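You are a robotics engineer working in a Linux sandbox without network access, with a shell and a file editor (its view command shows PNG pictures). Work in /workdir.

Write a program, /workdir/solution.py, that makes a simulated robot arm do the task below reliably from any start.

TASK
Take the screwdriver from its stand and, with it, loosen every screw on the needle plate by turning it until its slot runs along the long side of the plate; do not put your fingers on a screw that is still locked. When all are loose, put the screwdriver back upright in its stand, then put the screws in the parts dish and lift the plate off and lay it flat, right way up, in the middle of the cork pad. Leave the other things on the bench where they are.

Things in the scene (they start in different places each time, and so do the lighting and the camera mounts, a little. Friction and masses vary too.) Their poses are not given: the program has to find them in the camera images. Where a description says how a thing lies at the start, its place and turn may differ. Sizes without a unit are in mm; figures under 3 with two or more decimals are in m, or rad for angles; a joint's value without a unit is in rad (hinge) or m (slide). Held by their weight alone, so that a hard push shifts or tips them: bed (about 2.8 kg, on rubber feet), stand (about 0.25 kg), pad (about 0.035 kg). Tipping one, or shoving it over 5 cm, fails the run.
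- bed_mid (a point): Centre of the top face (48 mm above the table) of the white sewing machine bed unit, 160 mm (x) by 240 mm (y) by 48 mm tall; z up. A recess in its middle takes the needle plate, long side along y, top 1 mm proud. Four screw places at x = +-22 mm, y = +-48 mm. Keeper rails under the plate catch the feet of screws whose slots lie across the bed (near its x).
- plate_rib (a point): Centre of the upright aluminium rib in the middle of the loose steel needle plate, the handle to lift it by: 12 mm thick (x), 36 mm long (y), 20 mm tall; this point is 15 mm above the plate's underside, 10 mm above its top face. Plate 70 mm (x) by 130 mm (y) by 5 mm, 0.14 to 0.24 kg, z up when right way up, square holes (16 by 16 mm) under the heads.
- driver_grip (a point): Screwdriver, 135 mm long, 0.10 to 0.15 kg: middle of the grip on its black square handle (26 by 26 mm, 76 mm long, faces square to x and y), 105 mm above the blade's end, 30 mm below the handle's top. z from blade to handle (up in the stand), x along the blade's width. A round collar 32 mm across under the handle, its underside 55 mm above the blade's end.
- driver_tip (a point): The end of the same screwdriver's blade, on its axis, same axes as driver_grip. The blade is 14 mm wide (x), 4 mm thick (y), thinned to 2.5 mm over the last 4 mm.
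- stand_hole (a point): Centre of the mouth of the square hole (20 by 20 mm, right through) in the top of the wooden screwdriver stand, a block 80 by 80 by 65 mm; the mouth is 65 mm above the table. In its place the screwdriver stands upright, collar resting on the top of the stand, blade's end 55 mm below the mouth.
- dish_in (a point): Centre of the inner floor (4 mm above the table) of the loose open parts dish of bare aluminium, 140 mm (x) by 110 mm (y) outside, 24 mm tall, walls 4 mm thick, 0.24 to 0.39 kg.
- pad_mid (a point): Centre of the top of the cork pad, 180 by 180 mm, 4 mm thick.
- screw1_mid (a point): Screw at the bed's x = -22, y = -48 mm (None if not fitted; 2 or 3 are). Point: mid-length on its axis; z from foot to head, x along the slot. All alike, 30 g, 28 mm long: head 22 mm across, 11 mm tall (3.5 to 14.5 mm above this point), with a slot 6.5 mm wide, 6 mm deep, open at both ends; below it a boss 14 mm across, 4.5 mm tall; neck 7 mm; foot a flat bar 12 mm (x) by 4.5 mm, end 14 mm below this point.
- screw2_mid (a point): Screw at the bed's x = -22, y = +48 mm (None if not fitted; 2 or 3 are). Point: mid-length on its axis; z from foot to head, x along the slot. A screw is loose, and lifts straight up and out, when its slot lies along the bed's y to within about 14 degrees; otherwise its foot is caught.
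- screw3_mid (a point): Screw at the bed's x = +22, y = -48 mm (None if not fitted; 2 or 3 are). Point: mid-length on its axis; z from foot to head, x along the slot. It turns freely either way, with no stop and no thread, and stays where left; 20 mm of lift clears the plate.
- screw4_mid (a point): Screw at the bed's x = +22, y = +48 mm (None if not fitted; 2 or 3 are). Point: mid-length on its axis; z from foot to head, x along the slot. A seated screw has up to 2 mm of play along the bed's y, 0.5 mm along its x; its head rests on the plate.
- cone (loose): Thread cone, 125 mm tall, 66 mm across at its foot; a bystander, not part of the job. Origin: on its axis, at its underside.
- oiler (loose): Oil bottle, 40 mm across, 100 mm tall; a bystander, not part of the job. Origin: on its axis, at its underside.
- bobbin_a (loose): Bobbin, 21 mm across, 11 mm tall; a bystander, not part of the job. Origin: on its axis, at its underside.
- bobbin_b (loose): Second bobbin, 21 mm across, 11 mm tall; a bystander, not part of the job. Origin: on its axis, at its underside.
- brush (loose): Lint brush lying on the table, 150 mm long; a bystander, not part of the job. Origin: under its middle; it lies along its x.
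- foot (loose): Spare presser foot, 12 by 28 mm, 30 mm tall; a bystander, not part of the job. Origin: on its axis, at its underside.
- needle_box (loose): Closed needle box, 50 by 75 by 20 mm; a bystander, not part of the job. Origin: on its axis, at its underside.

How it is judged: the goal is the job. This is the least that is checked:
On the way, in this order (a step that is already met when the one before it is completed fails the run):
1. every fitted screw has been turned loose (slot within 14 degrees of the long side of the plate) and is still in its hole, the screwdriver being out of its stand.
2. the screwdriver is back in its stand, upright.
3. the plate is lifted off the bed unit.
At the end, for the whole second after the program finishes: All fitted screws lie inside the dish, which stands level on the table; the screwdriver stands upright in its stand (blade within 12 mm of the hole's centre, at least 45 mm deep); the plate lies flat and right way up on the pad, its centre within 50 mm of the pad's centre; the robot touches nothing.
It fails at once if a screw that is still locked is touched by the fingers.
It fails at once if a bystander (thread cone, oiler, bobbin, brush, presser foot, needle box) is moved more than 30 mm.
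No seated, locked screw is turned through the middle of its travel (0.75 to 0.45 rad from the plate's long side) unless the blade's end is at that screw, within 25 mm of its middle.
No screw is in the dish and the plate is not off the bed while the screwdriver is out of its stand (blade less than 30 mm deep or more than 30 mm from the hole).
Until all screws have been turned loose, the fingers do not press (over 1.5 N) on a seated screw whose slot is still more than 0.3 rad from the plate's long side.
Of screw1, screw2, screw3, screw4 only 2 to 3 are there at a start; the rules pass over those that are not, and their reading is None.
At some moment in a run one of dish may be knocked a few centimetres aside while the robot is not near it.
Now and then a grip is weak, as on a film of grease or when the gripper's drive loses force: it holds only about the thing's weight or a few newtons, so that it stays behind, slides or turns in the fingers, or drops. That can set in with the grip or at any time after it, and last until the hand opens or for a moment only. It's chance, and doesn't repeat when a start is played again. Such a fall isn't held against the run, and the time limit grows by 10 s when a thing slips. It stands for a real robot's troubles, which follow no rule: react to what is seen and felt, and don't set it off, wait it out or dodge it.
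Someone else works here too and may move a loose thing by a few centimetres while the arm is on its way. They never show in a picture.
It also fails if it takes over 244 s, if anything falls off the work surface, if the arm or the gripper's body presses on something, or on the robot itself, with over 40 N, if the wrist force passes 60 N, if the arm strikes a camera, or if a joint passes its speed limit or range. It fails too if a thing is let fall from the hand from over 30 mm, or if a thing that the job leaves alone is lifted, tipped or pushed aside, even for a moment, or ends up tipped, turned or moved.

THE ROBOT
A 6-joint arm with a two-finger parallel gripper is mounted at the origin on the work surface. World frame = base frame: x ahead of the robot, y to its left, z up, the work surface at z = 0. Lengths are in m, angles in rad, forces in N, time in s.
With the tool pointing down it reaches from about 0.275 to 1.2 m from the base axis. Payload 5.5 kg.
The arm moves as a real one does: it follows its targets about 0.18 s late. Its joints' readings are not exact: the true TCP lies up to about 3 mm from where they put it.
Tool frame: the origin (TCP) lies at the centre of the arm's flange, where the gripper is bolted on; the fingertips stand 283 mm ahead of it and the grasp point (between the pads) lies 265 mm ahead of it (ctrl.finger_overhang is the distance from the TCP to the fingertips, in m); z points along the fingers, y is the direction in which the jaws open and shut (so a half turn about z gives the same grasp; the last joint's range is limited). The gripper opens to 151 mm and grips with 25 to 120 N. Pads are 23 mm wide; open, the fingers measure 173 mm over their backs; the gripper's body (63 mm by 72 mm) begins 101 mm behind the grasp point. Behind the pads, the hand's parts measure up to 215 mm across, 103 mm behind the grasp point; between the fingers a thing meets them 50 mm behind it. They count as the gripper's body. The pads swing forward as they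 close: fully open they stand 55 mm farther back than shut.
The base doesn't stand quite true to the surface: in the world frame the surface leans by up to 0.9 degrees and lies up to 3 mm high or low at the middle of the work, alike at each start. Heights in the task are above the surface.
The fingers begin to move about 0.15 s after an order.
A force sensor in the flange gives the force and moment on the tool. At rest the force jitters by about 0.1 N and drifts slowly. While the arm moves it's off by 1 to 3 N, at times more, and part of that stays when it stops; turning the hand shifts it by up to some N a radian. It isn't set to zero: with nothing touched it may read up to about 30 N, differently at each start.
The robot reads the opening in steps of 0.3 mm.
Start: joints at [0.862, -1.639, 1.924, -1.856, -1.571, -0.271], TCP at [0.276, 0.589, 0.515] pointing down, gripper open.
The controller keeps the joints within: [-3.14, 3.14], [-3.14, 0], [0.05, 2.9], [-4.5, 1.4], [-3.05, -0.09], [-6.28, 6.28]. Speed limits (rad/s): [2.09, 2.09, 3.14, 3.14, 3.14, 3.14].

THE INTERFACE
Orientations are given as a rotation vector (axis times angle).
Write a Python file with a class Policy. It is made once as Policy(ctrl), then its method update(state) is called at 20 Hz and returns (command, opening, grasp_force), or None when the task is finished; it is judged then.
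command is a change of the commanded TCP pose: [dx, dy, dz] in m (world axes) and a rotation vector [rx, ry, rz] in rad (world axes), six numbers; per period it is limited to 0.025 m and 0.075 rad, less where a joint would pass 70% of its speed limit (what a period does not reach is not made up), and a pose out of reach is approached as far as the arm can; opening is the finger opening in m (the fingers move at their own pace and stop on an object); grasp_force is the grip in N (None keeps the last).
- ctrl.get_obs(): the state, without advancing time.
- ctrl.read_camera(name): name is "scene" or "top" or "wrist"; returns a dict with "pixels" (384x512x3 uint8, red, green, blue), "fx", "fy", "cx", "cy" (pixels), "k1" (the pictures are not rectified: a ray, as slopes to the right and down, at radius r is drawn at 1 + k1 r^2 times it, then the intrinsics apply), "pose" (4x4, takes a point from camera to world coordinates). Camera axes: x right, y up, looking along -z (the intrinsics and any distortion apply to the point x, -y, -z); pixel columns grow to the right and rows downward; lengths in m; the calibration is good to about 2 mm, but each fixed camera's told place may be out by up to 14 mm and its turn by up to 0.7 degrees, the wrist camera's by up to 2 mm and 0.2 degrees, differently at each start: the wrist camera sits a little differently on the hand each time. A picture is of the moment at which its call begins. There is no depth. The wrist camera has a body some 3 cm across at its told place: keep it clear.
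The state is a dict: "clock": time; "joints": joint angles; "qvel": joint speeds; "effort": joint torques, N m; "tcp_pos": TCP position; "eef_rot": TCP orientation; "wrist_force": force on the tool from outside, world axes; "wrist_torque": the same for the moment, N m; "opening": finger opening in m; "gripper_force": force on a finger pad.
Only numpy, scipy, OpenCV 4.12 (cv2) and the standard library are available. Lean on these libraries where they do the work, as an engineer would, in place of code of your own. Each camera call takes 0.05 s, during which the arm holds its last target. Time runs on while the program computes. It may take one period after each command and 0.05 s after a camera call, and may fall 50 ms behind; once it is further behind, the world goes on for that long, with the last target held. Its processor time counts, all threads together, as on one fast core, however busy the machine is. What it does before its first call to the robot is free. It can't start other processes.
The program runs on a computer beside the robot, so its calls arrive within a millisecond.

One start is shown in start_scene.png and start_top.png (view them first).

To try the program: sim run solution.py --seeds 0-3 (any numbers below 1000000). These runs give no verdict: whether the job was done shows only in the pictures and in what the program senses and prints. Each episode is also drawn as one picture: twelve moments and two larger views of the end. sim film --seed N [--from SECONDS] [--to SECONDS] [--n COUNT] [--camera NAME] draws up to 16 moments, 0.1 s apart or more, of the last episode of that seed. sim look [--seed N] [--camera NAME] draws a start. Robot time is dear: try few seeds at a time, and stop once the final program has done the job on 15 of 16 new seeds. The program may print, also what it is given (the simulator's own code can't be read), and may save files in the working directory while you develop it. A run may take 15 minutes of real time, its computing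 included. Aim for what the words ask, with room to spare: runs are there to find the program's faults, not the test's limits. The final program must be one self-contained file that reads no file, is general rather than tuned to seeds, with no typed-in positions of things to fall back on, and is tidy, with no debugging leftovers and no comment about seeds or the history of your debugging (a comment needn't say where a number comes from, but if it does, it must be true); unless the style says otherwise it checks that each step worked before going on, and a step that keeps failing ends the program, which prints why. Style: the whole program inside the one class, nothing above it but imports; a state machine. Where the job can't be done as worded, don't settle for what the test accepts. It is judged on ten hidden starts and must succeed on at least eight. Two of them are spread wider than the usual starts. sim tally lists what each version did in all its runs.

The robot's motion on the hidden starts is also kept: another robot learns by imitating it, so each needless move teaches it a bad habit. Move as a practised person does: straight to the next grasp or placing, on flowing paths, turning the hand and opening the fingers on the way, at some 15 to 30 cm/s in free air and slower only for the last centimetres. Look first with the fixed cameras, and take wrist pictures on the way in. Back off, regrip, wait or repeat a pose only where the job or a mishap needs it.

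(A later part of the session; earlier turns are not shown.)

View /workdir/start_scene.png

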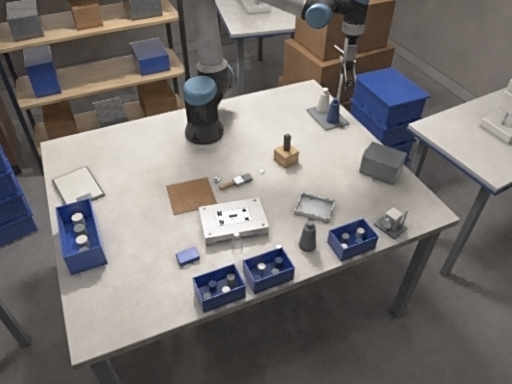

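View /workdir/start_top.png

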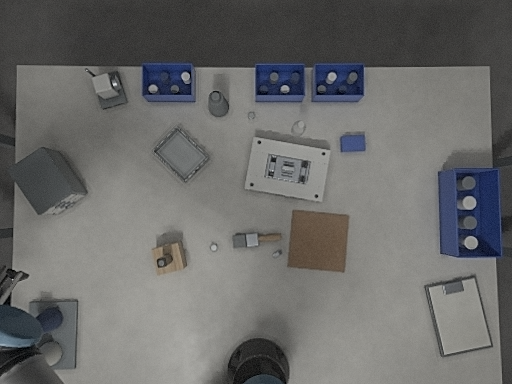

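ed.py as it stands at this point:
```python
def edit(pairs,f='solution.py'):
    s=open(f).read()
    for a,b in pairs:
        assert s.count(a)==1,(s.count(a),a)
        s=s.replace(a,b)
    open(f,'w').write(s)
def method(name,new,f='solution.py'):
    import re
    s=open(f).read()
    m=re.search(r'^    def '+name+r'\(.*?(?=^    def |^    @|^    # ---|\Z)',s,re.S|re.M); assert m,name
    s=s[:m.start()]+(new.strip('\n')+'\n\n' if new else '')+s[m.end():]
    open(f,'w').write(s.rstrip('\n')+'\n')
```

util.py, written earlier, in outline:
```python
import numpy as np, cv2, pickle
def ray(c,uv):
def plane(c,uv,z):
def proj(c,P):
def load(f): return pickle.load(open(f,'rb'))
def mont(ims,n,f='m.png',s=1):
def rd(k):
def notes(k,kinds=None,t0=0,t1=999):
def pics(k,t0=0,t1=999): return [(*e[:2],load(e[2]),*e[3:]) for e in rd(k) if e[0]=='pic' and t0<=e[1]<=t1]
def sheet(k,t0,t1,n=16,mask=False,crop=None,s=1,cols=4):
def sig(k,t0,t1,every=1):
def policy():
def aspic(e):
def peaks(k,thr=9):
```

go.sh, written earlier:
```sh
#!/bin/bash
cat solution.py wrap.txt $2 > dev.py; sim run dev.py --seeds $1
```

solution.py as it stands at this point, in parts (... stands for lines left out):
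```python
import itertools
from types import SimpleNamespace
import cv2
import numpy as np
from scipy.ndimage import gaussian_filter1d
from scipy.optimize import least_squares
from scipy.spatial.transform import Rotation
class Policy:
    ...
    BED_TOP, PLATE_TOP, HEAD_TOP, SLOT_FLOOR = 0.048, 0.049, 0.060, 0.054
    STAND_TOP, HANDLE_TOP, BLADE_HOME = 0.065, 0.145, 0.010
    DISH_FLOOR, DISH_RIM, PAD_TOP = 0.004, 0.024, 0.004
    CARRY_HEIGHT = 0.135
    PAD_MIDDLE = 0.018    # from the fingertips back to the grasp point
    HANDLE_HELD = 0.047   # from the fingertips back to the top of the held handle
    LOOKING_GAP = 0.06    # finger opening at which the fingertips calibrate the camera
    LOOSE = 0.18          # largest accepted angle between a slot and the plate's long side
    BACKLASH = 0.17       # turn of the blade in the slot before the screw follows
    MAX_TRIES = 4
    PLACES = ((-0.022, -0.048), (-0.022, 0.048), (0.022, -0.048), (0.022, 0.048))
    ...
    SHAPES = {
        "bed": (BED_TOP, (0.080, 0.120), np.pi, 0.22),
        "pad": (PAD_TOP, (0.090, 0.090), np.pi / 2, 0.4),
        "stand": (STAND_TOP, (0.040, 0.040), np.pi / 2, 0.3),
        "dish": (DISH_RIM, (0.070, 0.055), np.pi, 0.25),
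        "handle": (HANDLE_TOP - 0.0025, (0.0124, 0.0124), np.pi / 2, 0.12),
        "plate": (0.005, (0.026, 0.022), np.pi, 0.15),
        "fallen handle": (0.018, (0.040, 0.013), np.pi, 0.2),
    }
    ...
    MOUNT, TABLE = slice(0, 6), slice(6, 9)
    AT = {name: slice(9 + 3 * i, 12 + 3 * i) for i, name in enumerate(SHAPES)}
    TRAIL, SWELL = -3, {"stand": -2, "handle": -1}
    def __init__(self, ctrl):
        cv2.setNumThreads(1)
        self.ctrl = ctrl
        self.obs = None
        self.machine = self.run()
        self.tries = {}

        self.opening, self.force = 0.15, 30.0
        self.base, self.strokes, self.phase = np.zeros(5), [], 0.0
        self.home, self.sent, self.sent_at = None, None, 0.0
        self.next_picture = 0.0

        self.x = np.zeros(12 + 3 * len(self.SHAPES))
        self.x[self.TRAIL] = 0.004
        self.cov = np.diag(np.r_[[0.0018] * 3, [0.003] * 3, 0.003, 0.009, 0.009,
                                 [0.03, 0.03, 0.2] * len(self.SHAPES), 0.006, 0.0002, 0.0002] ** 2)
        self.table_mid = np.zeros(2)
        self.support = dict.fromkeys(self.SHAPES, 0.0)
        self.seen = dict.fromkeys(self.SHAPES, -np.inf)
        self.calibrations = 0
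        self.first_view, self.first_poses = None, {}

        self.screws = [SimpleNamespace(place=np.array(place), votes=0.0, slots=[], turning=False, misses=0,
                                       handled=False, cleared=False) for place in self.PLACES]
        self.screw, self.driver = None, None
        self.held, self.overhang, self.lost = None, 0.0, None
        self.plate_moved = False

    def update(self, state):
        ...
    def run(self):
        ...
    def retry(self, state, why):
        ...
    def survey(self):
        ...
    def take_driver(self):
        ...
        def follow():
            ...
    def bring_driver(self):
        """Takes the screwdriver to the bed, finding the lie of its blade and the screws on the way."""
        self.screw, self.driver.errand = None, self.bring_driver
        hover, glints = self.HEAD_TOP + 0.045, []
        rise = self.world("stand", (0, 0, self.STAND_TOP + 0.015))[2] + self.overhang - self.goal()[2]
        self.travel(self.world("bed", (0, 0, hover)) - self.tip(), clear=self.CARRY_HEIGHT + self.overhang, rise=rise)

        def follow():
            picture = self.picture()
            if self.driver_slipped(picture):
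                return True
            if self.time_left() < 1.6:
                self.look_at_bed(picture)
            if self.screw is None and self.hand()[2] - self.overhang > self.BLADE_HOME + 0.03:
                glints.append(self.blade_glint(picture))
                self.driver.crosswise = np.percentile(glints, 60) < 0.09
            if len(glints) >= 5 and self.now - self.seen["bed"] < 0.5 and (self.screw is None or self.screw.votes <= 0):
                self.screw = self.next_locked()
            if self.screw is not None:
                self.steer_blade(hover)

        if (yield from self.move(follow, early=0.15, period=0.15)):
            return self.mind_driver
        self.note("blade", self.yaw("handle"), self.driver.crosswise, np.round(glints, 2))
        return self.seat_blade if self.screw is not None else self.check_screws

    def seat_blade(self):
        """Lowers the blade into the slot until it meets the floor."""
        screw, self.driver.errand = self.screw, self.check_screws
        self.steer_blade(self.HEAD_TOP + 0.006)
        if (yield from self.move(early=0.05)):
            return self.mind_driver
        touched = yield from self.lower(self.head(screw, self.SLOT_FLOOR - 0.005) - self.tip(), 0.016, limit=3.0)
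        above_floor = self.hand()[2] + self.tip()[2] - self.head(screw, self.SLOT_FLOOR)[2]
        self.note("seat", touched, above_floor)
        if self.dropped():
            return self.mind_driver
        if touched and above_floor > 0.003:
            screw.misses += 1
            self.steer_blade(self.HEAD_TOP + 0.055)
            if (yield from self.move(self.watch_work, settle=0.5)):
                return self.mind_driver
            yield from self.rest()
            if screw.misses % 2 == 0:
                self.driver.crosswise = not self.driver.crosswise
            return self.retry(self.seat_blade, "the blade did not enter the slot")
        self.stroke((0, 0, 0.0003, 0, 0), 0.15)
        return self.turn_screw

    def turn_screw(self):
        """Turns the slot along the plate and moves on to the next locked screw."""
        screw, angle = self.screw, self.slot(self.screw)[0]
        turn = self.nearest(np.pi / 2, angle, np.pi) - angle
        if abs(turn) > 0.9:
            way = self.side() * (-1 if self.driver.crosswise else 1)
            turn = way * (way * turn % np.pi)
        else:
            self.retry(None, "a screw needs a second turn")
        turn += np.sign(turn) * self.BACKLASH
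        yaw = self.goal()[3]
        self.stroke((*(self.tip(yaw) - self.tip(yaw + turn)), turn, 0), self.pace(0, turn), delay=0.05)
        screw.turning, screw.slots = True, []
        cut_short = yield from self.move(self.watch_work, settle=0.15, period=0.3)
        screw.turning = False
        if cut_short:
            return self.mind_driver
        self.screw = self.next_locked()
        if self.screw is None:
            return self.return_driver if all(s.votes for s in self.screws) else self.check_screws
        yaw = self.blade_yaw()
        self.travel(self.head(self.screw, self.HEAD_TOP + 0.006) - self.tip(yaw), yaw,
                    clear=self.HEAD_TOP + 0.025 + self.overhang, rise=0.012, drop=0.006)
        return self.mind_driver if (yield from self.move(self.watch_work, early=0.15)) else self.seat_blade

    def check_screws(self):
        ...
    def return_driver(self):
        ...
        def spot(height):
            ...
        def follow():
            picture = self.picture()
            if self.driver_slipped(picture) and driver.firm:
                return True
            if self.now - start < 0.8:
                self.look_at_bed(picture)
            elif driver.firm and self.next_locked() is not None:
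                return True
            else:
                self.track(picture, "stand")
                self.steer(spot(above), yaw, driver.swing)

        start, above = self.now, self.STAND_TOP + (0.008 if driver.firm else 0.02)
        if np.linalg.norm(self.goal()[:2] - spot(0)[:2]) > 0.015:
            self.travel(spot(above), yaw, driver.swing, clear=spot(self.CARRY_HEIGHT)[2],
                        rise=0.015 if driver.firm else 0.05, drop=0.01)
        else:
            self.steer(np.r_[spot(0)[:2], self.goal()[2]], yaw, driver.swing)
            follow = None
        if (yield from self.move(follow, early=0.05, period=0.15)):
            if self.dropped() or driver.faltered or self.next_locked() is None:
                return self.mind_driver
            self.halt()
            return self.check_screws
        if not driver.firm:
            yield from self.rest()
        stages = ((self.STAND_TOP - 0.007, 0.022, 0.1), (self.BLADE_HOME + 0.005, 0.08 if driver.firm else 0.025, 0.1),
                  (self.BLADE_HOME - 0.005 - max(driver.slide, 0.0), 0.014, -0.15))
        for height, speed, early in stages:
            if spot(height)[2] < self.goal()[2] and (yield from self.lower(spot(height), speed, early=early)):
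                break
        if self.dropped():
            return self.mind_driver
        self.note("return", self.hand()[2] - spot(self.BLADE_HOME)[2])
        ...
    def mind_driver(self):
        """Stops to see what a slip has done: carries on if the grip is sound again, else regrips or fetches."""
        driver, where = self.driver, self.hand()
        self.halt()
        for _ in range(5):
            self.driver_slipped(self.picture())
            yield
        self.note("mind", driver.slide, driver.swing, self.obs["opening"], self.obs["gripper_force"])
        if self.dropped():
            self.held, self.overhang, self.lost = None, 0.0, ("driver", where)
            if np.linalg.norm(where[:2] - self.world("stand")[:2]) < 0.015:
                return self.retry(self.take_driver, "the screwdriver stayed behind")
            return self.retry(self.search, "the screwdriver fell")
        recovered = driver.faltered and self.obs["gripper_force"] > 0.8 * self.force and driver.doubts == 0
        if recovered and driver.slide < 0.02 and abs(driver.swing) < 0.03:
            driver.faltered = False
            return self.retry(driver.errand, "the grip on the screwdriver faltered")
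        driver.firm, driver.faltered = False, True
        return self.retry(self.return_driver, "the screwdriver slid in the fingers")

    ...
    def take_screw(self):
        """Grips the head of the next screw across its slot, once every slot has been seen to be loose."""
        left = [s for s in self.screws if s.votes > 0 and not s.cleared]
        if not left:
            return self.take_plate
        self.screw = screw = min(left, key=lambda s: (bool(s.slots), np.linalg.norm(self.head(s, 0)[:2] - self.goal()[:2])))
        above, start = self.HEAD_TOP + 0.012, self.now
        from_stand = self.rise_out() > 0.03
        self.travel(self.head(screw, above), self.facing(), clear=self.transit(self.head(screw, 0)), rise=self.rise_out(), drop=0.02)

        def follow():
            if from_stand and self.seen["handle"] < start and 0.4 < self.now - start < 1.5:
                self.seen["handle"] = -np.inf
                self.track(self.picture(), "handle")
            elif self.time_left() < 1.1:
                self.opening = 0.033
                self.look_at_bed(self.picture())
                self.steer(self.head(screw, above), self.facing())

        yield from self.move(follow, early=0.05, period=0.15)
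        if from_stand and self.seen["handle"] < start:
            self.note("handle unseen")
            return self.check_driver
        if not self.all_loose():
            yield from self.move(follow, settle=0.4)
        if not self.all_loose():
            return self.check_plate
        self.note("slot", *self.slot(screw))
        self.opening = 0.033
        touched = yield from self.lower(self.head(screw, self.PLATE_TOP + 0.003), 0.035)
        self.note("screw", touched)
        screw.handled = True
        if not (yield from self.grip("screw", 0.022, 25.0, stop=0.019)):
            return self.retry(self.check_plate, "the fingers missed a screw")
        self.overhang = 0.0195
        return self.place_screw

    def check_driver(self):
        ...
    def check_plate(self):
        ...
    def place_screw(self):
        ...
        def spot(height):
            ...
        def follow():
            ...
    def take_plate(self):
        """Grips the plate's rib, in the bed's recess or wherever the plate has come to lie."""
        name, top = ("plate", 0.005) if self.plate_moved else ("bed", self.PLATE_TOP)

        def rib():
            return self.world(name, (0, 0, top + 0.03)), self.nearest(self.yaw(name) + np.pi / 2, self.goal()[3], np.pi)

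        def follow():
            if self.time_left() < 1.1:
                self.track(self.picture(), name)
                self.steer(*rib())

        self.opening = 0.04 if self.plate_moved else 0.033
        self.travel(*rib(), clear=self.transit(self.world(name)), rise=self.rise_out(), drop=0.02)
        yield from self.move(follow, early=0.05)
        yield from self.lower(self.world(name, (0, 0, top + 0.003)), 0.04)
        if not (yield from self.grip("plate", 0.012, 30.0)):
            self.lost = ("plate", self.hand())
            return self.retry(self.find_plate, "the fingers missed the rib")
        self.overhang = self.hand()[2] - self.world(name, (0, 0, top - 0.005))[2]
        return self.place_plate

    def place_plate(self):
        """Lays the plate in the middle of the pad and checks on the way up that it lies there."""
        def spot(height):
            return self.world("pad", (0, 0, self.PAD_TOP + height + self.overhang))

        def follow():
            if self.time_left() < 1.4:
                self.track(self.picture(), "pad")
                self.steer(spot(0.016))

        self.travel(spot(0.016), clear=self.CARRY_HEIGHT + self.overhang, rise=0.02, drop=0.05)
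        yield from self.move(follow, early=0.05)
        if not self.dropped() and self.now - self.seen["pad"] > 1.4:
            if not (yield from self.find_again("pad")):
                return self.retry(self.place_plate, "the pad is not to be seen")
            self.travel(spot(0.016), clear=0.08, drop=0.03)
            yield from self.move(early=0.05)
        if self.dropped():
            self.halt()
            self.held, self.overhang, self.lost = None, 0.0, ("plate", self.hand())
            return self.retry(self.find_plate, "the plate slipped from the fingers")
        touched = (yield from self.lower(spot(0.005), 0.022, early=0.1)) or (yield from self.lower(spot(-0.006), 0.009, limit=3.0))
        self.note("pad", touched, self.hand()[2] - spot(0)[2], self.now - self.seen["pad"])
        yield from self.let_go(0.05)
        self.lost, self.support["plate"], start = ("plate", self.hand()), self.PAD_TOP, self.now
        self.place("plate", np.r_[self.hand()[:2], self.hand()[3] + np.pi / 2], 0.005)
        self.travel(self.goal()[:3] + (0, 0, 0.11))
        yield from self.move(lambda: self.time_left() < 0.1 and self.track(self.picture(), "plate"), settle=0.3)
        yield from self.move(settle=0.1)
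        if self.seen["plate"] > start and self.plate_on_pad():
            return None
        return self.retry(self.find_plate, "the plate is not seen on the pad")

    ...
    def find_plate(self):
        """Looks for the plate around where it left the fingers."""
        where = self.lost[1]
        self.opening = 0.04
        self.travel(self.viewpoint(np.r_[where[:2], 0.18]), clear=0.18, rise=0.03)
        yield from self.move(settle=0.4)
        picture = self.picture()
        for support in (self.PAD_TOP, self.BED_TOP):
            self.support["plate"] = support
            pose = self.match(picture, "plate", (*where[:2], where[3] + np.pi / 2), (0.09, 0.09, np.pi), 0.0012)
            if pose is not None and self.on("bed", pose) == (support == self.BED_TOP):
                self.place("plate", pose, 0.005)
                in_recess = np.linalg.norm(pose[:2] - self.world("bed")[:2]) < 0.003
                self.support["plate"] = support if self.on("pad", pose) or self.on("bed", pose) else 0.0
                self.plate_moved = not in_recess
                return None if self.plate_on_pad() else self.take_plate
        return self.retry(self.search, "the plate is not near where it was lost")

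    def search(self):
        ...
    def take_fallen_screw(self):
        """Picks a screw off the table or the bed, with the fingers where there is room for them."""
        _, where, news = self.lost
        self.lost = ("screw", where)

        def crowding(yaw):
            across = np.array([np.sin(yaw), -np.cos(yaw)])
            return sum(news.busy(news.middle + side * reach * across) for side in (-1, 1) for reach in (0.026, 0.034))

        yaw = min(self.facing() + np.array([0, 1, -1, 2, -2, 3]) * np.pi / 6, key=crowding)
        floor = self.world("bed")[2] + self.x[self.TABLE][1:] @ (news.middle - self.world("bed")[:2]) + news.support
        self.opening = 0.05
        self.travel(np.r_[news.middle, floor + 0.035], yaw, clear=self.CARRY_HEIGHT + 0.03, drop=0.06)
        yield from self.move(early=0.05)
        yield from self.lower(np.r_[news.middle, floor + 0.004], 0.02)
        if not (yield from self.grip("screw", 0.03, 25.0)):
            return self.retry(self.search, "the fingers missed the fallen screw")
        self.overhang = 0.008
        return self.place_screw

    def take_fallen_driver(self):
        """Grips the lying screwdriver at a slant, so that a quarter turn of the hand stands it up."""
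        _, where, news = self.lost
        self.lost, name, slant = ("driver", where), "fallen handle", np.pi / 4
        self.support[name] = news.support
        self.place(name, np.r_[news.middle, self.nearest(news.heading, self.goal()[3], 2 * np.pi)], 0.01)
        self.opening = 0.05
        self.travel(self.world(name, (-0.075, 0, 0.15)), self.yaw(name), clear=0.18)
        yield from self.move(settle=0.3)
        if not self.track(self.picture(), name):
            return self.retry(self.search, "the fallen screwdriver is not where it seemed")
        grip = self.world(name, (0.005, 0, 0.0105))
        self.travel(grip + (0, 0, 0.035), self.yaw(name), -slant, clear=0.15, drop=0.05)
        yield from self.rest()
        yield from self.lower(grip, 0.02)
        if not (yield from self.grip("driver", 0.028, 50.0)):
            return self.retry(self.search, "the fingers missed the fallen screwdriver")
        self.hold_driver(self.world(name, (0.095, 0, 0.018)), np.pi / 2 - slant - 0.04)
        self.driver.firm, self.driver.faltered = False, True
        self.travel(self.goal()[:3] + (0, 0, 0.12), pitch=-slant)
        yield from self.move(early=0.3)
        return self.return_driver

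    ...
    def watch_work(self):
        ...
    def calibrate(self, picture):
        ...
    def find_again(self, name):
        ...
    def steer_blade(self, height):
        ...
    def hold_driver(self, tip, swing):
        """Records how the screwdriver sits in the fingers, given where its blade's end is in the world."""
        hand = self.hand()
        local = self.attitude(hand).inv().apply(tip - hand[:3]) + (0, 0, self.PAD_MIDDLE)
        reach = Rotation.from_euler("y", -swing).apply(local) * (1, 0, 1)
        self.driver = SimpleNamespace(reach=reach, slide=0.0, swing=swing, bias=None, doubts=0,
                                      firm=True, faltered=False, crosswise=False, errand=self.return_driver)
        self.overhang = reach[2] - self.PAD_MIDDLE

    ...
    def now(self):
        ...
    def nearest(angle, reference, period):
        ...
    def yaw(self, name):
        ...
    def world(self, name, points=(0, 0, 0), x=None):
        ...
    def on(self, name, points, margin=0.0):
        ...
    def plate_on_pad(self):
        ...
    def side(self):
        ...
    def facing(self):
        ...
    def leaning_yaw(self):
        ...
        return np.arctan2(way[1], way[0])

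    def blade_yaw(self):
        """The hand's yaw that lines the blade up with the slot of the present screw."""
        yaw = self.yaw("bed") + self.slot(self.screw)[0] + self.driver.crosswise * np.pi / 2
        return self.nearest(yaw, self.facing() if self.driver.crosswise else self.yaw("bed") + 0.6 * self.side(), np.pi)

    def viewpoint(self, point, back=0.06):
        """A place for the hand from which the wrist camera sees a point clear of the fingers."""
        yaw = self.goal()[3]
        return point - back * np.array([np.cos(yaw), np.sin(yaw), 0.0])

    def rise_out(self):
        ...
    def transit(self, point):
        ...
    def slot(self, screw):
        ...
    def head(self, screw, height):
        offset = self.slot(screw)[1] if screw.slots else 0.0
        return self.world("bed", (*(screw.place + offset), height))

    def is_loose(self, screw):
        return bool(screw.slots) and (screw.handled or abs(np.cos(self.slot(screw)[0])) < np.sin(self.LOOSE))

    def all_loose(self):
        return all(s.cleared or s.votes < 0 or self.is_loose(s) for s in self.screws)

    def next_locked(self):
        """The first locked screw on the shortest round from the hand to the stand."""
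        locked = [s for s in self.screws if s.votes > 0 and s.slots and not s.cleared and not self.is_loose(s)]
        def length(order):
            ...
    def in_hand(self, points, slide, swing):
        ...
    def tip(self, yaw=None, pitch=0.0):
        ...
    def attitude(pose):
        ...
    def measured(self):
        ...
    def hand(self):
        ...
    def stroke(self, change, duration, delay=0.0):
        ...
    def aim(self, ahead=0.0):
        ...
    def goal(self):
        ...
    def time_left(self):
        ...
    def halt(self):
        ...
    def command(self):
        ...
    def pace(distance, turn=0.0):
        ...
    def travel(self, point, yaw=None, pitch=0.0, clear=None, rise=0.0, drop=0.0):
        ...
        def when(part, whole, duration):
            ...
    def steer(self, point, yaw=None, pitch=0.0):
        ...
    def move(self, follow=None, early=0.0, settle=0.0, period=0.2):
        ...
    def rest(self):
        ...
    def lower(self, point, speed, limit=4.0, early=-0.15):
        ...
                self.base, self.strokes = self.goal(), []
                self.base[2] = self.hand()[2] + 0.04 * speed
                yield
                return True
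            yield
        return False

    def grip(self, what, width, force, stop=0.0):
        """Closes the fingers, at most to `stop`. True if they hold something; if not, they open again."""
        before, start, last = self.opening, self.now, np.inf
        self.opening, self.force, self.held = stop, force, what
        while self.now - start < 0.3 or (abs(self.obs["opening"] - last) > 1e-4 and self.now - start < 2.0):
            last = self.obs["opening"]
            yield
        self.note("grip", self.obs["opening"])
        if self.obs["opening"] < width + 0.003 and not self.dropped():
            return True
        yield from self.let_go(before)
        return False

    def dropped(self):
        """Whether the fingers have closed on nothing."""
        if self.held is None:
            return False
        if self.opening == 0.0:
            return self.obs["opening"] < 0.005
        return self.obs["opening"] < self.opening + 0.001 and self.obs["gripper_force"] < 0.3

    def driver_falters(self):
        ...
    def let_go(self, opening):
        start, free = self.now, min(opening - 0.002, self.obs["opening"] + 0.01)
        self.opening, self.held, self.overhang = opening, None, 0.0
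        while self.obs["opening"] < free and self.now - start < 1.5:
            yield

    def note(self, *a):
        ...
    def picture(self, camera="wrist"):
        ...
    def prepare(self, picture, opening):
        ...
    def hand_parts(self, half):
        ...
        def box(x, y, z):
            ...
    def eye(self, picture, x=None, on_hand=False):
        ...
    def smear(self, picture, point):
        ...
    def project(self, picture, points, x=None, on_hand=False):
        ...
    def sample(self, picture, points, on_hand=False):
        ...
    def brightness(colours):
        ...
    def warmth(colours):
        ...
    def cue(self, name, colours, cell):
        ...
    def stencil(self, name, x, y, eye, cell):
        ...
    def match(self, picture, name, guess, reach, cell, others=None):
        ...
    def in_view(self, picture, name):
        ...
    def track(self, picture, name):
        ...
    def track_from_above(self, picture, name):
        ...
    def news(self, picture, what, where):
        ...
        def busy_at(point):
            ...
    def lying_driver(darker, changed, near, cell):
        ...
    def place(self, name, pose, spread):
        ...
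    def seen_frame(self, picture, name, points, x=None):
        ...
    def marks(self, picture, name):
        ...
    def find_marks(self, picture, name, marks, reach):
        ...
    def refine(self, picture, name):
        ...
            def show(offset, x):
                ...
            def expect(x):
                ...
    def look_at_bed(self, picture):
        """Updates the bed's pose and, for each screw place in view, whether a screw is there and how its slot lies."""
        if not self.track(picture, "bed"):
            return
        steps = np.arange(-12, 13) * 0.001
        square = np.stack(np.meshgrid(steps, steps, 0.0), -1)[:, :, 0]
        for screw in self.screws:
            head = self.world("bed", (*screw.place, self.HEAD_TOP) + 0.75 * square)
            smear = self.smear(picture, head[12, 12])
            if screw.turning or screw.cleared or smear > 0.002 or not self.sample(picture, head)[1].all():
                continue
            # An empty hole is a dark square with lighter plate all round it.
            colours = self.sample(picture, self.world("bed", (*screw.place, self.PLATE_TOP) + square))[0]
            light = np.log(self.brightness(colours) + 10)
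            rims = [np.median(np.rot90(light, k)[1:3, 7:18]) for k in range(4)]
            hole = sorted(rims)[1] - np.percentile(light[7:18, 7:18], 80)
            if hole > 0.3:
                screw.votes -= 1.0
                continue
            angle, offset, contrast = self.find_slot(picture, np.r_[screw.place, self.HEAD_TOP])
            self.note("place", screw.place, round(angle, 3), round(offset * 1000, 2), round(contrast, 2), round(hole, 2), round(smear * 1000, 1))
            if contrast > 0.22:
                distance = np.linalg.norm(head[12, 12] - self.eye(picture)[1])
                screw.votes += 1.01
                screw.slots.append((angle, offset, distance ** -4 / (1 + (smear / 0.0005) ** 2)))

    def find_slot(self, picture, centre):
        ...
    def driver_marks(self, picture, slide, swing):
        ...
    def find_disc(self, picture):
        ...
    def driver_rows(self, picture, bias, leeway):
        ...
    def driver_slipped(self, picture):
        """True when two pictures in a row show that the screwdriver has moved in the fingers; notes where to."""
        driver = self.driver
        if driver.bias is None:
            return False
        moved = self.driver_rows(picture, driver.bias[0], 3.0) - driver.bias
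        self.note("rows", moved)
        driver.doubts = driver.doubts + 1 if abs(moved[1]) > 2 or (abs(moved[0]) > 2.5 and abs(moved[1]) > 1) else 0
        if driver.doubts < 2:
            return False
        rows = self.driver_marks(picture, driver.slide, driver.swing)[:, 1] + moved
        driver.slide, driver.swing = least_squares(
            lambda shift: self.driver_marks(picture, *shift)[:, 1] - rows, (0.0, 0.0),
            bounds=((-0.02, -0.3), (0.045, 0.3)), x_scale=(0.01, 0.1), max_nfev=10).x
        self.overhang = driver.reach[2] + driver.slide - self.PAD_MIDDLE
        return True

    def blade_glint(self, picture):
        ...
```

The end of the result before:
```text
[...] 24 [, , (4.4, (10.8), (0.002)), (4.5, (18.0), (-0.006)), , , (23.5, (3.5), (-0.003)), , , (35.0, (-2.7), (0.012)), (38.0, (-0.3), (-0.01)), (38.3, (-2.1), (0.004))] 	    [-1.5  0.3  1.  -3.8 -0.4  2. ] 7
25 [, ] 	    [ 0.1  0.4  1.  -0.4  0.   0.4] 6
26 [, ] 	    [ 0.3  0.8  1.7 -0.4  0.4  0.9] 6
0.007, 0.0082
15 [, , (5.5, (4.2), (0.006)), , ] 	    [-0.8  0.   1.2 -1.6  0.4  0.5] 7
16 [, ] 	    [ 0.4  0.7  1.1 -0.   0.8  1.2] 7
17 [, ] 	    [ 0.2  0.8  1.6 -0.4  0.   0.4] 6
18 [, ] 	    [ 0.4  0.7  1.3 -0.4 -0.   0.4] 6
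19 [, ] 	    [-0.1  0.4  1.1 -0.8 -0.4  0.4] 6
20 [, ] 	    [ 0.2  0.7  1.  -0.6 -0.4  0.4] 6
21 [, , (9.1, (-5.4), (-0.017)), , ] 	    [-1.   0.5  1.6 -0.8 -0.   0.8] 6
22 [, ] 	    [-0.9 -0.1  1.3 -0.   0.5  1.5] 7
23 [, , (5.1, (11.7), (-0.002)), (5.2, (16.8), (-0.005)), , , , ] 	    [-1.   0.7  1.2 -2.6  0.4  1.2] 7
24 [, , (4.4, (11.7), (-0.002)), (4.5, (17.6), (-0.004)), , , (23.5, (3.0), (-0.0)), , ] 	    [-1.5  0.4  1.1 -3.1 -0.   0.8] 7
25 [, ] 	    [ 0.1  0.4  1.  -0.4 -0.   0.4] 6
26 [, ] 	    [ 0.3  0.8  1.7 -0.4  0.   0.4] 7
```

```bash
cd /workdir && sed -i -E "s/np.meshgrid\(sides, \([0-9., ]+\),/np.meshgrid(sides, (0.0069, 0.0081),/" solution.py && cat > e21.py <<'E'
from ed import *
edit([
('if abs(moved[1]) > 2 or (abs(moved[0]) > 2.5 and abs(moved[1]) > 1) else 0','if abs(moved[1]) > 2 else 0'),
# sharp view before committing to a screw
('''        self.travel(self.world("bed", (0, 0, hover)) - self.tip(), clear=self.CARRY_HEIGHT + self.overhang, rise=rise)
''','''        yaw = self.nearest(self.yaw("bed"), self.goal()[3], np.pi)
        self.travel(self.viewpoint(self.world("bed", (0, 0, hover)), 0.055, yaw) - self.tip(yaw), yaw,
                    clear=self.CARRY_HEIGHT + self.overhang, rise=rise)
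'''),
('''            if len(glints) >= 5 and self.now - self.seen["bed"] < 0.5 and (self.screw is None or self.screw.votes <= 0):
''','''            ready = len(glints) >= 5 and self.now - self.seen["bed"] < 0.5 and self.all_seen()
            if ready and (self.screw is None or self.screw.votes <= 0):
'''),
('return self.return_driver if all(s.votes for s in self.screws) else self.check_screws','return self.return_driver if self.all_seen() else self.check_screws'),
('''    def viewpoint(self, point, back=0.06):''','''    def viewpoint(self, point, back=0.06, yaw=None):'''),
('''        yaw = self.goal()[3]
        return point - back''','''        yaw = self.goal()[3] if yaw is None else yaw
        return point - back'''),
('''    def all_loose(self):''','''    def all_seen(self):
        """Whether each place is known to be empty or has had its screw shown in a sharp picture."""
        return all(s.votes < 0 or s.sharp for s in self.screws)

    def all_loose(self):'''),
('''turning=False, misses=0,
                                       handled=False,''','''sharp=False, turning=False,
                                       misses=0, handled=False,'''),
('''                screw.votes += 1.01
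''','''                screw.votes += 1.01
                screw.sharp |= smear < 0.001
'''),
# carry on after a small slide
('''        recovered = driver.faltered and self.obs["gripper_force"] > 0.8 * self.force and driver.doubts == 0
        if recovered and driver.slide < 0.02 and abs(driver.swing) < 0.03:
''','''        driver.slips += 1
        sound = self.obs["gripper_force"] > 0.8 * self.force and driver.doubts == 0 and driver.slips <= 2
        if sound and driver.firm and -0.008 < driver.slide < 0.02 and abs(driver.swing) < 0.03:
'''),
('bias=None, doubts=0,\n','bias=None, doubts=0, slips=0,\n'),
# make sure of the seat before letting go
('''                break
        if self.dropped():
            return self.mind_driver
''','''                break
        for _ in range(0 if driver.firm else 3):
            self.driver_slipped(self.picture())
            yield
        if self.dropped():
            return self.mind_driver
'''),
# feel for the plate
('''        touched = yield from self.lower(self.head(screw, self.PLATE_TOP + 0.003), 0.035)
        self.note("screw", touched)
''','''        yield from self.feel_down(self.head(screw, self.PLATE_TOP), 0.04, 0.013)
        self.note("screw", self.hand()[2] - self.head(screw, self.PLATE_TOP)[2])
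        self.stroke((0, 0, 0.0012, 0, 0), 0.15)
'''),
('self.overhang = 0.0195','self.overhang = 0.019'),
('''        touched = (yield from self.lower(spot(0.005), 0.022, early=0.1)) or (yield from self.lower(spot(-0.006), 0.009, limit=3.0))
        self.note("pad", touched, ''','''        yield from self.feel_down(spot(0.0), 0.022, 0.009)
        self.note("pad", '''),
('''    def grip(self, what''','''    def feel_down(self, point, speed, creep):
        """Goes down to a surface expected at a point, creeping the last millimetres until it is felt."""
        if not (yield from self.lower(point + (0, 0, 0.005), speed, early=0.1)):
            yield from self.lower(point - (0, 0, 0.006), creep, limit=3.0)

    def grip(self, what'''),
('self.obs["gripper_force"] < 0.3','self.obs["gripper_force"] < 0.2'),
('''        while self.obs["opening"] < free and self.now - start < 1.5:''','''        while (self.obs["opening"] < free or self.obs["gripper_force"] > 2.0) and self.now - start < 1.0:'''),
('''        self.opening = 0.05
        self.travel(self.world(name, (-0.075''','''        self.opening = 0.04
        self.travel(self.world(name, (-0.075'''),
('''        yield from self.lower(grip, 0.02)
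''','''        if (yield from self.lower(grip, 0.02)) and self.hand()[2] > grip[2] + 0.01:
            raise RuntimeError("there is no room for the fingers beside the fallen screwdriver")
'''),
])
E
python e21.py && ./go.sh 12,15,20
```

```text
seed 12: ran (66.88 s, 0.83 s of it while the program computed)
  peaks (forces smoothed over 0.04 s; joint_speed as a share of its limit): {'wrist_N': 38.72, 'joint_speed': 0.43}; upsets: ['dish knocked at 9.8 s']
  printed:
    log 29
    6.8 blade -0.6068 False [0.02 0.76 0.6  0.11 0.17 0.22]
    8.3 seat True -0.0017
    14.3 seat True -0.0025
    20.6 seat True -0.0025
    27.4 return -0.0012
    30.2 slot 1.5427 [-0.0005  0.0001]
    35.8 dish False 1.0 4.0
    38.7 slot 1.5479 [ 0.0002 -0.    ]
    43.6 dish False 1.0 3.4
    46.6 slot 1.5536 [ 0.0001 -0.    ]
    52.0 dish False 1.05 3.85
    56.8 s: the plate slipped from the fingers
    64.3 pad -0.0017 1.6
    end 65.6 mount/table [-1.1 -0.5 -1.7  0.8 -1.2 -2.5  0.5 -1.2  3.7]
seed 15: ran (63.26 s, 0.71 s of it while the program computed)
  peaks (forces smoothed over 0.04 s; joint_speed as a share of its limit): {'wrist_N': 41.76, 'joint_speed': 0.42}; upsets: ['dish knocked at 27.5 s']
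  printed:
    log 28
    7.0 blade -0.3733 False [0.13 0.5  0.13 0.12 0.13 0.31 0.3  0.27 0.26 0.19 0.11 0.25 0.38]
    10.3 seat True -0.0039
    15.6 seat True -0.004
    20.7 seat True -0.0035
    26.5 return -0.0021
    31.2 s: the screws needed a second look
    31.9 slot 1.5254 [-0.0002  0.    ]
    37.2 dish False 1.15 3.75
    39.9 slot 1.518 [-0.0002  0.    ]
    44.8 dish False 1.05 3.25
    47.6 slot 1.5461 [-0.0001  0.    ]
    52.8 dish False 1.05 3.65
    60.7 pad -0.0018 1.6
    end 62.0 mount/table [ 1.7  0.  -1.1  1.1  1.8 -2.2  1.2 -5.1  2.7]
seed 20: ran (57.73 s, 0.68 s of it while the program computed)
  peaks (forces smoothed over 0.04 s; joint_speed as a share of its limit): {'wrist_N': 26.27, 'joint_speed': 0.43}; upsets: ['dish was moved 26 mm at 3.5 s']
  printed:
    log 27
    6.6 blade 0.0499 False [0.18 0.63 0.09 0.19 0.44 0.42]
    8.2 seat True -0.002
    14.1 seat True -0.0019
    20.8 seat True -0.0019
    27.2 return -0.0015
    29.5 slot 1.5348 [-0.0008  0.0001]
    34.0 dish False 1.05 2.85
    36.2 slot 1.5322 [-0.0001  0.    ]
    40.4 dish False 1.05 2.65
    42.8 slot 1.5066 [ 0. -0.]
    47.5 dish False 0.95 3.15
    55.2 pad -0.0005 1.45
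    end 56.4 mount/table [-1.2  0.3 -0.8  0.1 -0.7 -1.8  1.6 -3.3  6.4]
seed 12 drawn, picture: /workdir/pics/film_36_12.png
seed 15 drawn, picture: /workdir/pics/film_36_15.png
seed 20 drawn, picture: /workdir/pics/film_36_20.png
3 run
```

```bash
cd /workdir && python -c "
from util import *
for k in (27,28,29): peaks(k); notes(k,['screw','grip']); 
sig(28,32.2,34.2); notes(28,['state','place'],25,32); sig(29,55.6,57.2)"
```

```text
27 8.18 turn_screw [-0.8  0.8 12. ]
27 14.13 turn_screw [-1.   0.5 13.1]
27 20.78 turn_screw [-1.4 -0.8 12.9]
27 27.18 return_driver [-3.2 -1.5 18.9]
27 31.03 take_screw [-17.8  -0.7  26.4]
27 37.43 take_screw [-3.4  0.6 18.7]
27 43.98 take_screw [-9.2  3.6 24.5]
27 51.08 take_plate [-0.8  0.8 20.4]
27 55.23 place_plate [-2.3  3.9 16.2]
4.38 grip 0.025284
30.83 screw -0.0022111985486934563
31.18 grip 0.019698
37.43 screw -0.002231414661686769
37.78 grip 0.019698
43.98 screw -0.0023618265974661642
44.33 grip 0.019698
51.18 grip 0.009996
28 10.31 turn_screw [-1.2  1.2  9.6]
28 15.56 turn_screw [-1.2  0.8  9.3]
28 20.66 turn_screw [-1.8  0.2 10.6]
28 26.46 return_driver [-2.5 -1.2 13.5]
28 33.26 take_screw [-13.4   4.8  18. ]
28 41.41 take_screw [-33.6   8.   45.4]
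28 49.01 take_screw [-15.2   3.8  23.2]
28 56.81 take_plate [-2.4  1.9 21.6]
28 60.71 place_plate [-2.8  6.  19.7]
4.61 grip 0.025284
33.06 screw -0.002422438029635418
33.41 grip 0.019698
41.21 screw -0.002100809642161236
41.56 grip 0.019698
48.76 screw -0.0025053369598789232
49.11 grip 0.019698
56.91 grip 0.009996
29 8.31 turn_screw [-2.1  1.8 16.5]
29 14.26 turn_screw [-2.2  3.2 17.3]
29 20.56 turn_screw [-1.4  2.1 15.6]
29 27.41 return_driver [-2.9 -0.8 16.7]
29 31.61 take_screw [-28.9   8.3  40.1]
29 39.81 take_screw [-3.7  2.4 18.5]
29 47.81 take_screw [-10.8   9.1  33.2]
29 56.31 take_plate [ 2.5  1.5 22.8]
29 60.43 take_plate [ 0.6  1.7 24. ]
29 64.33 place_plate [-4.1  4.3 16.5]
4.66 grip 0.025284
31.41 screw -0.002063099429963848
31.76 grip 0.019698
39.81 screw -0.0016483134361215332
40.16 grip 0.019698
47.81 screw -0.0021196612998538103
48.16 grip 0.019698
56.41 grip 0.009996
60.53 grip 0.009996
32.21 take_screw aim [511.2 -79.1  57.1  77.2] err [ 0.  -0.   9.8  0. ] F [-3.2 -2.6  6.6] op 32.9 gf 0.0 cpu 0
32.26 take_screw aim [511.2 -79.1  55.3  77.2] err [ 0.  -0.   9.4 -0. ] F [-3.4 -2.8  6.6] op 32.9 gf 0.0 cpu 0
32.31 take_screw aim [511.2 -79.1  54.2  77.2] err [ 0.  -0.   8.3  0. ] F [-3.4 -2.3  6. ] op 32.9 gf 0.0 cpu 0
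32.36 take_screw aim [511.2 -79.1  53.5  77.2] err [ 0.  -0.   6.9  0. ] F [-3.7 -2.3  5.9] op 32.9 gf 0.0 cpu 0
32.41 take_screw aim [511.2 -79.1  52.8  77.2] err [-0.   0.   5.6  0. ] F [-3.3 -2.3  5.5] op 32.9 gf 0.0 cpu 0
32.46 take_screw aim [511.2 -79.1  52.1  77.2] err [-0.   0.   4.6 -0. ] F [-3.8 -2.4  5.2] op 32.9 gf 0.0 cpu 0
32.51 take_screw aim [511.2 -79.1  51.5  77.2] err [-0.1  0.   4.  -0. ] F [-2.9 -2.1  6.1] op 32.9 gf 0.0 cpu 0
32.56 take_screw aim [511.2 -79.1  50.8  77.2] err [-0.   0.   3.6 -0. ] F [-3.3 -1.8  6.2] op 32.9 gf 0.0 cpu 0
32.61 take_screw aim [511.2 -79.1  50.1  77.2] err [-0.   0.   3.4  0. ] F [-3.2 -2.2  6.4] op 32.9 gf 0.0 cpu 0
32.66 take_screw aim [511.2 -79.1  49.4  77.2] err [-0.   0.   3.2  0. ] F [-3.7 -2.2  6.3] op 32.9 gf 0.0 cpu 0
32.71 take_screw aim [511.2 -79.1  48.7  77.2] err [-0.   0.   3.2 -0. ] F [-3.5 -2.3  6. ] op 32.9 gf 0.0 cpu 0
32.76 take_screw aim [511.2 -79.1  48.   77.2] err [-0.   0.   3.1 -0. ] F [-3.1 -2.   6.1] op 32.9 gf 0.0 cpu 0
32.81 take_screw aim [511.2 -79.1  47.3  77.2] err [-0.   0.   3.1  0. ] F [-3.4 -1.7  6.7] op 32.9 gf 0.0 cpu 0
32.86 take_screw aim [511.2 -79.1  46.6  77.2] err [-0.  -0.   3.1  0. ] F [-3.5 -1.8  6.2] op 32.9 gf 0.0 cpu 0
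32.91 take_screw aim [511.2 -79.1  46.   77.2] err [-0.  -0.   3.1  0. ] F [-3.6 -2.1  6.3] op 32.9 gf 0.0 cpu 0
32.96 take_screw aim [511.2 -79.1  45.3  77.2] err [-0. -0.  3.  0.] F [-3.4 -2.2  6.2] op 32.9 gf 0.0 cpu 0
33.01 take_screw aim [511.2 -79.1  48.1  77.2] err [-0.  -0.  -0.5  0. ] F [-5.4 -1.  15.9] op 32.9 gf 5.6 cpu 0
33.06 take_screw aim [511.2 -79.1  48.4  77.2] err [ 0.4 -0.2 -1.   0. ] F [-6.8  0.3 25.7] op 32.9 gf 9.7 cpu 0
33.11 take_screw aim [511.2 -79.1  49.   77.2] err [ 0.7 -0.3 -1.5  0. ] F [-5.2 -0.6 18. ] op 32.9 gf 5.8 cpu 0
33.16 take_screw aim [511.2 -79.1  49.3  77.2] err [ 0.5 -0.2 -1.6  0. ] F [-2.6 -2.3  8.1] op 32.9 gf 0.8 cpu 0
33.21 take_screw aim [511.2 -79.1  49.3  77.2] err [ 0.2 -0.1 -1.4  0. ] F [-3.4 -1.7  6.2] op 32.9 gf 0.0 cpu 0
33.26 take_screw aim [511.2 -79.1  49.3  77.2] err [-0.  -0.  -1.1  0. ] F [-16.8   2.4  24. ] op 26.8 gf 8.7 cpu 0
33.31 take_screw aim [511.2 -79.1  49.3  77.2] err [-0.4  0.  -0.6  0. ] F [-1.3 -3.1 12. ] op 20.3 gf 13.1 cpu 0
33.36 take_screw aim [511.2 -79.1  49.3  77.2] err [ 0.1 -0.1 -0.2  0. ] F [-4.1 -2.   5.8] op 19.7 gf 18.7 cpu 1
33.41 place_screw aim [511.2 -79.1  50.5  77.2] err [ 0.  -0.  -1.4  0. ] F [-3.8 -1.5  5.9] op 19.7 gf 18.7 cpu 0
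33.46 place_screw aim [511.2 -79.1  54.   77.2] err [-0.   0.  -4.8  0. ] F [-3.4 -1.4  5.5] op 19.7 gf 18.7 cpu 0
33.51 place_screw aim [511.2 -79.1  59.7  77.2] err [ -0.1   0.  -10.3   0. ] F [-3.2 -1.9  5.5] op 19.7 gf 18.7 cpu 0
33.56 place_screw aim [511.2 -79.1  67.3  77.2] err [ -0.1   0.1 -17.   -0. ] F [-3.1 -2.1  5. ] op 19.7 gf 18.7 cpu 0
33.61 place_screw aim [511.2 -79.1  76.4  77.2] err [ -0.2   0.1 -24.1  -0. ] F [-3.3 -2.6  4.5] op 19.7 gf 18.7 cpu 0
33.66 place_screw aim [511.1 -78.9  86.7  77.2] err [ -0.2  -0.1 -30.9  -0. ] F [-4.1 -2.7  4.8] op 19.7 gf 18.7 cpu 0
33.71 place_screw aim [510.9 -77.6  97.7  77.2] err [  0.   -1.5 -36.8  -0. ] F [-3.5 -2.6  4.1] op 19.7 gf 18.7 cpu 0
33.76 place_screw aim [510.4 -75.2 108.8  77.2] err [  0.5  -3.8 -41.3  -0. ] F [-4.  -2.6  4.2] op 19.7 gf 18.7 cpu 0
33.81 place_screw aim [509.8 -71.7 119.6  77.2] err [  1.3  -7.1 -44.1  -0. ] F [-4.  -2.5  3.9] op 19.7 gf 18.7 cpu 1
33.86 place_screw aim [508.9 -67.1 129.6  77.2] err [  2.1 -10.9 -44.9  -0. ] F [-4.1 -2.7  4.4] op 19.7 gf 18.7 cpu 0
33.91 place_screw aim [507.8 -61.6 138.4  77.2] err [  3.1 -15.1 -43.8  -0. ] F [-2.6 -2.9  4.8] op 19.7 gf 18.7 cpu 0
33.96 place_screw aim [506.6 -55.  145.4  77.2] err [  4.1 -19.5 -40.7  -0. ] F [-3.6 -3.1  5.1] op 19.7 gf 18.7 cpu 0
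34.01 place_screw aim [505.2 -47.4 150.5  77.2] err [  5.  -23.9 -35.8  -0. ] F [-4.4 -3.2  5.4] op 19.7 gf 18.7 cpu 0
34.06 place_screw aim [503.6 -38.9 153.4  77.2] err [  5.9 -28.2 -29.3  -0. ] F [-4.1 -3.2  6.2] op 19.7 gf 18.7 cpu 0
34.11 place_screw aim [501.8 -29.5 154.   77.2] err [  6.8 -32.5 -21.6  -0. ] F [-4.3 -4.1  6.4] op 19.7 gf 18.7 cpu 0
34.16 place_screw aim [499.8 -19.2 154.   77.2] err [  7.6 -36.6 -14.6  -0. ] F [-4.5 -2.8  6.7] op 19.7 gf 18.7 cpu 0
26.71 state take_screw
28.71 place [0.022 0.048] 1.529 0.26 0.62 -0.17 1.9
28.86 place [0.022 0.048] 1.586 0.23 0.86 -0.55 0.8
29.01 place [0.022 0.048] 1.559 0.36 0.93 -0.54 0.2
29.16 place [0.022 0.048] 1.517 0.45 0.88 -0.39 0.3
29.36 place [0.022 0.048] 1.567 0.38 0.78 -0.22 0.1
29.56 state check_plate
30.61 place [0.022 0.048] 1.524 0.38 0.9 -0.22 1.4
30.76 place [0.022 0.048] 1.523 0.31 0.89 -0.22 0.4
30.91 place [-0.022 -0.048] 1.555 0.24 1.06 -0.4 0.1
30.91 place [ 0.022 -0.048] 1.508 0.29 0.81 -0.46 0.1
30.91 place [0.022 0.048] 1.516 0.31 0.88 -0.3 0.1
31.06 place [-0.022 -0.048] 1.545 -0.17 0.88 -0.12 0.0
31.06 place [ 0.022 -0.048] 1.535 0.12 0.86 -0.49 0.0
31.06 place [0.022 0.048] 1.517 0.32 0.89 -0.19 0.0
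31.21 place [-0.022 -0.048] 1.546 -0.11 0.85 -0.11 0.0
31.21 place [ 0.022 -0.048] 1.534 0.12 0.86 -0.47 0.0
31.21 place [0.022 0.048] 1.518 0.31 0.89 -0.15 0.0
31.21 state take_screw
31.36 place [-0.022 -0.048] 1.543 0.17 1.02 -0.36 0.4
31.36 place [ 0.022 -0.048] 1.515 0.28 0.86 -0.46 0.4
31.36 place [0.022 0.048] 1.519 0.4 0.89 -0.23 0.4
31.51 place [-0.022 -0.048] 1.527 0.41 0.99 -0.35 1.0
31.51 place [ 0.022 -0.048] 1.526 0.28 0.83 -0.37 1.0
31.51 place [0.022 0.048] 1.521 0.44 0.84 -0.18 1.0
31.66 place [0.022 0.048] 1.528 0.19 0.82 -0.16 0.6
31.81 place [ 0.022 -0.048] 1.534 0.07 0.86 -0.41 0.6
31.81 place [0.022 0.048] 1.515 0.23 0.87 -0.05 0.2
55.61 take_plate aim [461.2 -74.9  56.3  81. ] err [ 0.  -0.   8.5  0. ] F [ 4.4 15.1 -3.4] op 32.9 gf 0.0 cpu 0
55.66 take_plate aim [461.2 -74.9  54.4  81. ] err [ 0.  -0.   8.5  0. ] F [ 4.5 15.6 -3.4] op 32.9 gf 0.0 cpu 0
55.71 take_plate aim [461.2 -74.9  53.   81. ] err [ 0. -0.  8.  0.] F [ 4.3 15.2 -3.4] op 32.9 gf 0.0 cpu 0
55.76 take_plate aim [461.2 -74.9  52.5  81. ] err [ 0.  -0.   6.6  0. ] F [ 5.  15.2 -3.7] op 32.9 gf 0.0 cpu 0
55.81 take_plate aim [461.2 -74.9  52.5  81. ] err [ 0.  -0.   4.8 -0. ] F [ 4.5 15.  -4.3] op 32.9 gf 0.0 cpu 0
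55.86 take_plate aim [461.2 -74.9  52.5  81. ] err [-0.   0.   3.2 -0. ] F [ 4.3 15.  -3.7] op 32.9 gf 0.0 cpu 0
55.91 take_plate aim [461.2 -74.9  52.5  81. ] err [-0.1  0.   2.  -0. ] F [ 4.5 15.2 -4.1] op 32.9 gf 0.0 cpu 0
55.96 take_plate aim [461.2 -74.9  52.5  81. ] err [-0.1  0.   1.2 -0. ] F [ 4.7 15.2 -3.9] op 32.9 gf 0.0 cpu 0
56.01 take_plate aim [461.2 -74.9  52.5  81. ] err [-0.1  0.   0.7 -0. ] F [ 4.4 15.4 -3.7] op 32.9 gf 0.0 cpu 0
56.06 take_plate aim [461.2 -74.9  52.5  81. ] err [-0.   0.   0.4 -0. ] F [ 4.5 15.3 -3.4] op 32.9 gf 0.0 cpu 0
56.11 take_plate aim [461.2 -74.9  52.5  81. ] err [-0.   0.   0.3 -0. ] F [ 4.6 15.3 -3.4] op 32.9 gf 0.0 cpu 0
56.16 take_plate aim [461.2 -74.9  52.5  81. ] err [-0.   0.   0.1 -0. ] F [ 4.8 15.3 -3.5] op 32.9 gf 0.0 cpu 1
56.21 take_plate aim [461.2 -74.9  52.5  81. ] err [-0.   0.   0.1  0. ] F [ 4.5 15.3 -4. ] op 26.8 gf 0.0 cpu 0
56.26 take_plate aim [461.2 -74.9  52.5  81. ] err [-0.  0.  0. -0.] F [ 4.5 15.4 -3.6] op 18.8 gf 0.0 cpu 0
56.31 take_plate aim [461.2 -74.9  52.5  81. ] err [-0. -0.  0. -0.] F [ 7.  16.7 19.4] op 10.9 gf 17.3 cpu 0
56.36 take_plate aim [461.2 -74.9  52.5  81. ] err [ 0.3 -0.2  0.3  0. ] F [ 4.  15.5  0.7] op 10.0 gf 30.9 cpu 0
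56.41 place_plate aim [461.2 -74.9  53.7  81. ] err [ 0.3 -0.2 -0.9  0. ] F [ 4.  15.7  1.6] op 10.0 gf 30.9 cpu 0
56.46 place_plate aim [461.2 -74.9  57.2  81. ] err [ 0.3 -0.2 -4.5  0. ] F [ 4.4 15.5  0.3] op 10.0 gf 30.8 cpu 0
56.51 place_plate aim [461.2 -74.9  63.   81. ] err [  0.1  -0.1 -10.1  -0. ] F [ 5.1 15.2 -5.9] op 10.0 gf 30.0 cpu 0
56.56 place_plate aim [461.2 -74.9  70.6  81. ] err [ -0.2   0.1 -17.1  -0. ] F [ 4.6 15.8 -6.4] op 10.0 gf 29.8 cpu 0
56.61 place_plate aim [461.4 -75.3  79.6  81. ] err [ -0.5   0.6 -24.2  -0. ] F [ 4.2 15.7 -6.6] op 9.7 gf 29.9 cpu 0
56.66 place_plate aim [462.1 -77.   89.7  81. ] err [ -1.3   2.3 -30.8  -0. ] F [ 5.  15.1 -7.1] op 9.4 gf 30.0 cpu 0
56.71 place_plate aim [463.4 -80.  100.1  81. ] err [ -2.5   5.2 -36.2  -0. ] F [ 4.3 14.8 -6.3] op 9.1 gf 30.1 cpu 0
56.76 place_plate aim [465.2 -84.2 110.5  81. ] err [ -4.1   9.  -39.9   0. ] F [ 3.2 14.9 -4.8] op 6.8 gf 0.0 cpu 0
56.81 find_plate aim [467.2 -88.9 121.1  81. ] err [ -5.5  12.6 -42.6   0. ] F [ 3.8 14.7 -4.7] op 0.3 gf 0.0 cpu 1
56.86 find_plate aim [468.5 -91.8 130.4  81. ] err [ -5.8  13.6 -43.    0. ] F [ 4.6 15.3 -3.3] op 0.0 gf 0.0 cpu 0
56.91 find_plate aim [468.7 -92.2 136.7  81. ] err [ -4.7  11.2 -39.8   0. ] F [ 5.7 16.1 -3.1] op 0.0 gf 0.0 cpu 0
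56.96 find_plate aim [468.7 -92.2 143.6  81. ] err [ -3.2   8.1 -37.1   0. ] F [ 5.3 16.  -2.7] op 0.0 gf 0.0 cpu 0
57.01 find_plate aim [468.7 -92.2 151.4  81. ] err [ -1.8   5.2 -35.6   0. ] F [ 5.1 15.  -2.5] op 6.5 gf 0.0 cpu 0
57.06 find_plate aim [468.6 -92.4 159.4  81. ] err [ -0.9   3.3 -35.1  -0. ] F [ 4.9 15.3 -3. ] op 14.4 gf 0.0 cpu 0
57.11 find_plate aim [467.9 -94.2 166.8  81. ] err [  0.3   3.9 -34.5  -0. ] F [ 4.5 16.1 -3.2] op 22.3 gf 0.0 cpu 0
57.16 find_plate aim [466.5 -98.1 173.1  81. ] err [  2.    6.9 -32.8  -0. ] F [ 4.9 16.2 -2.9] op 30.3 gf 0.0 cpu 0
```

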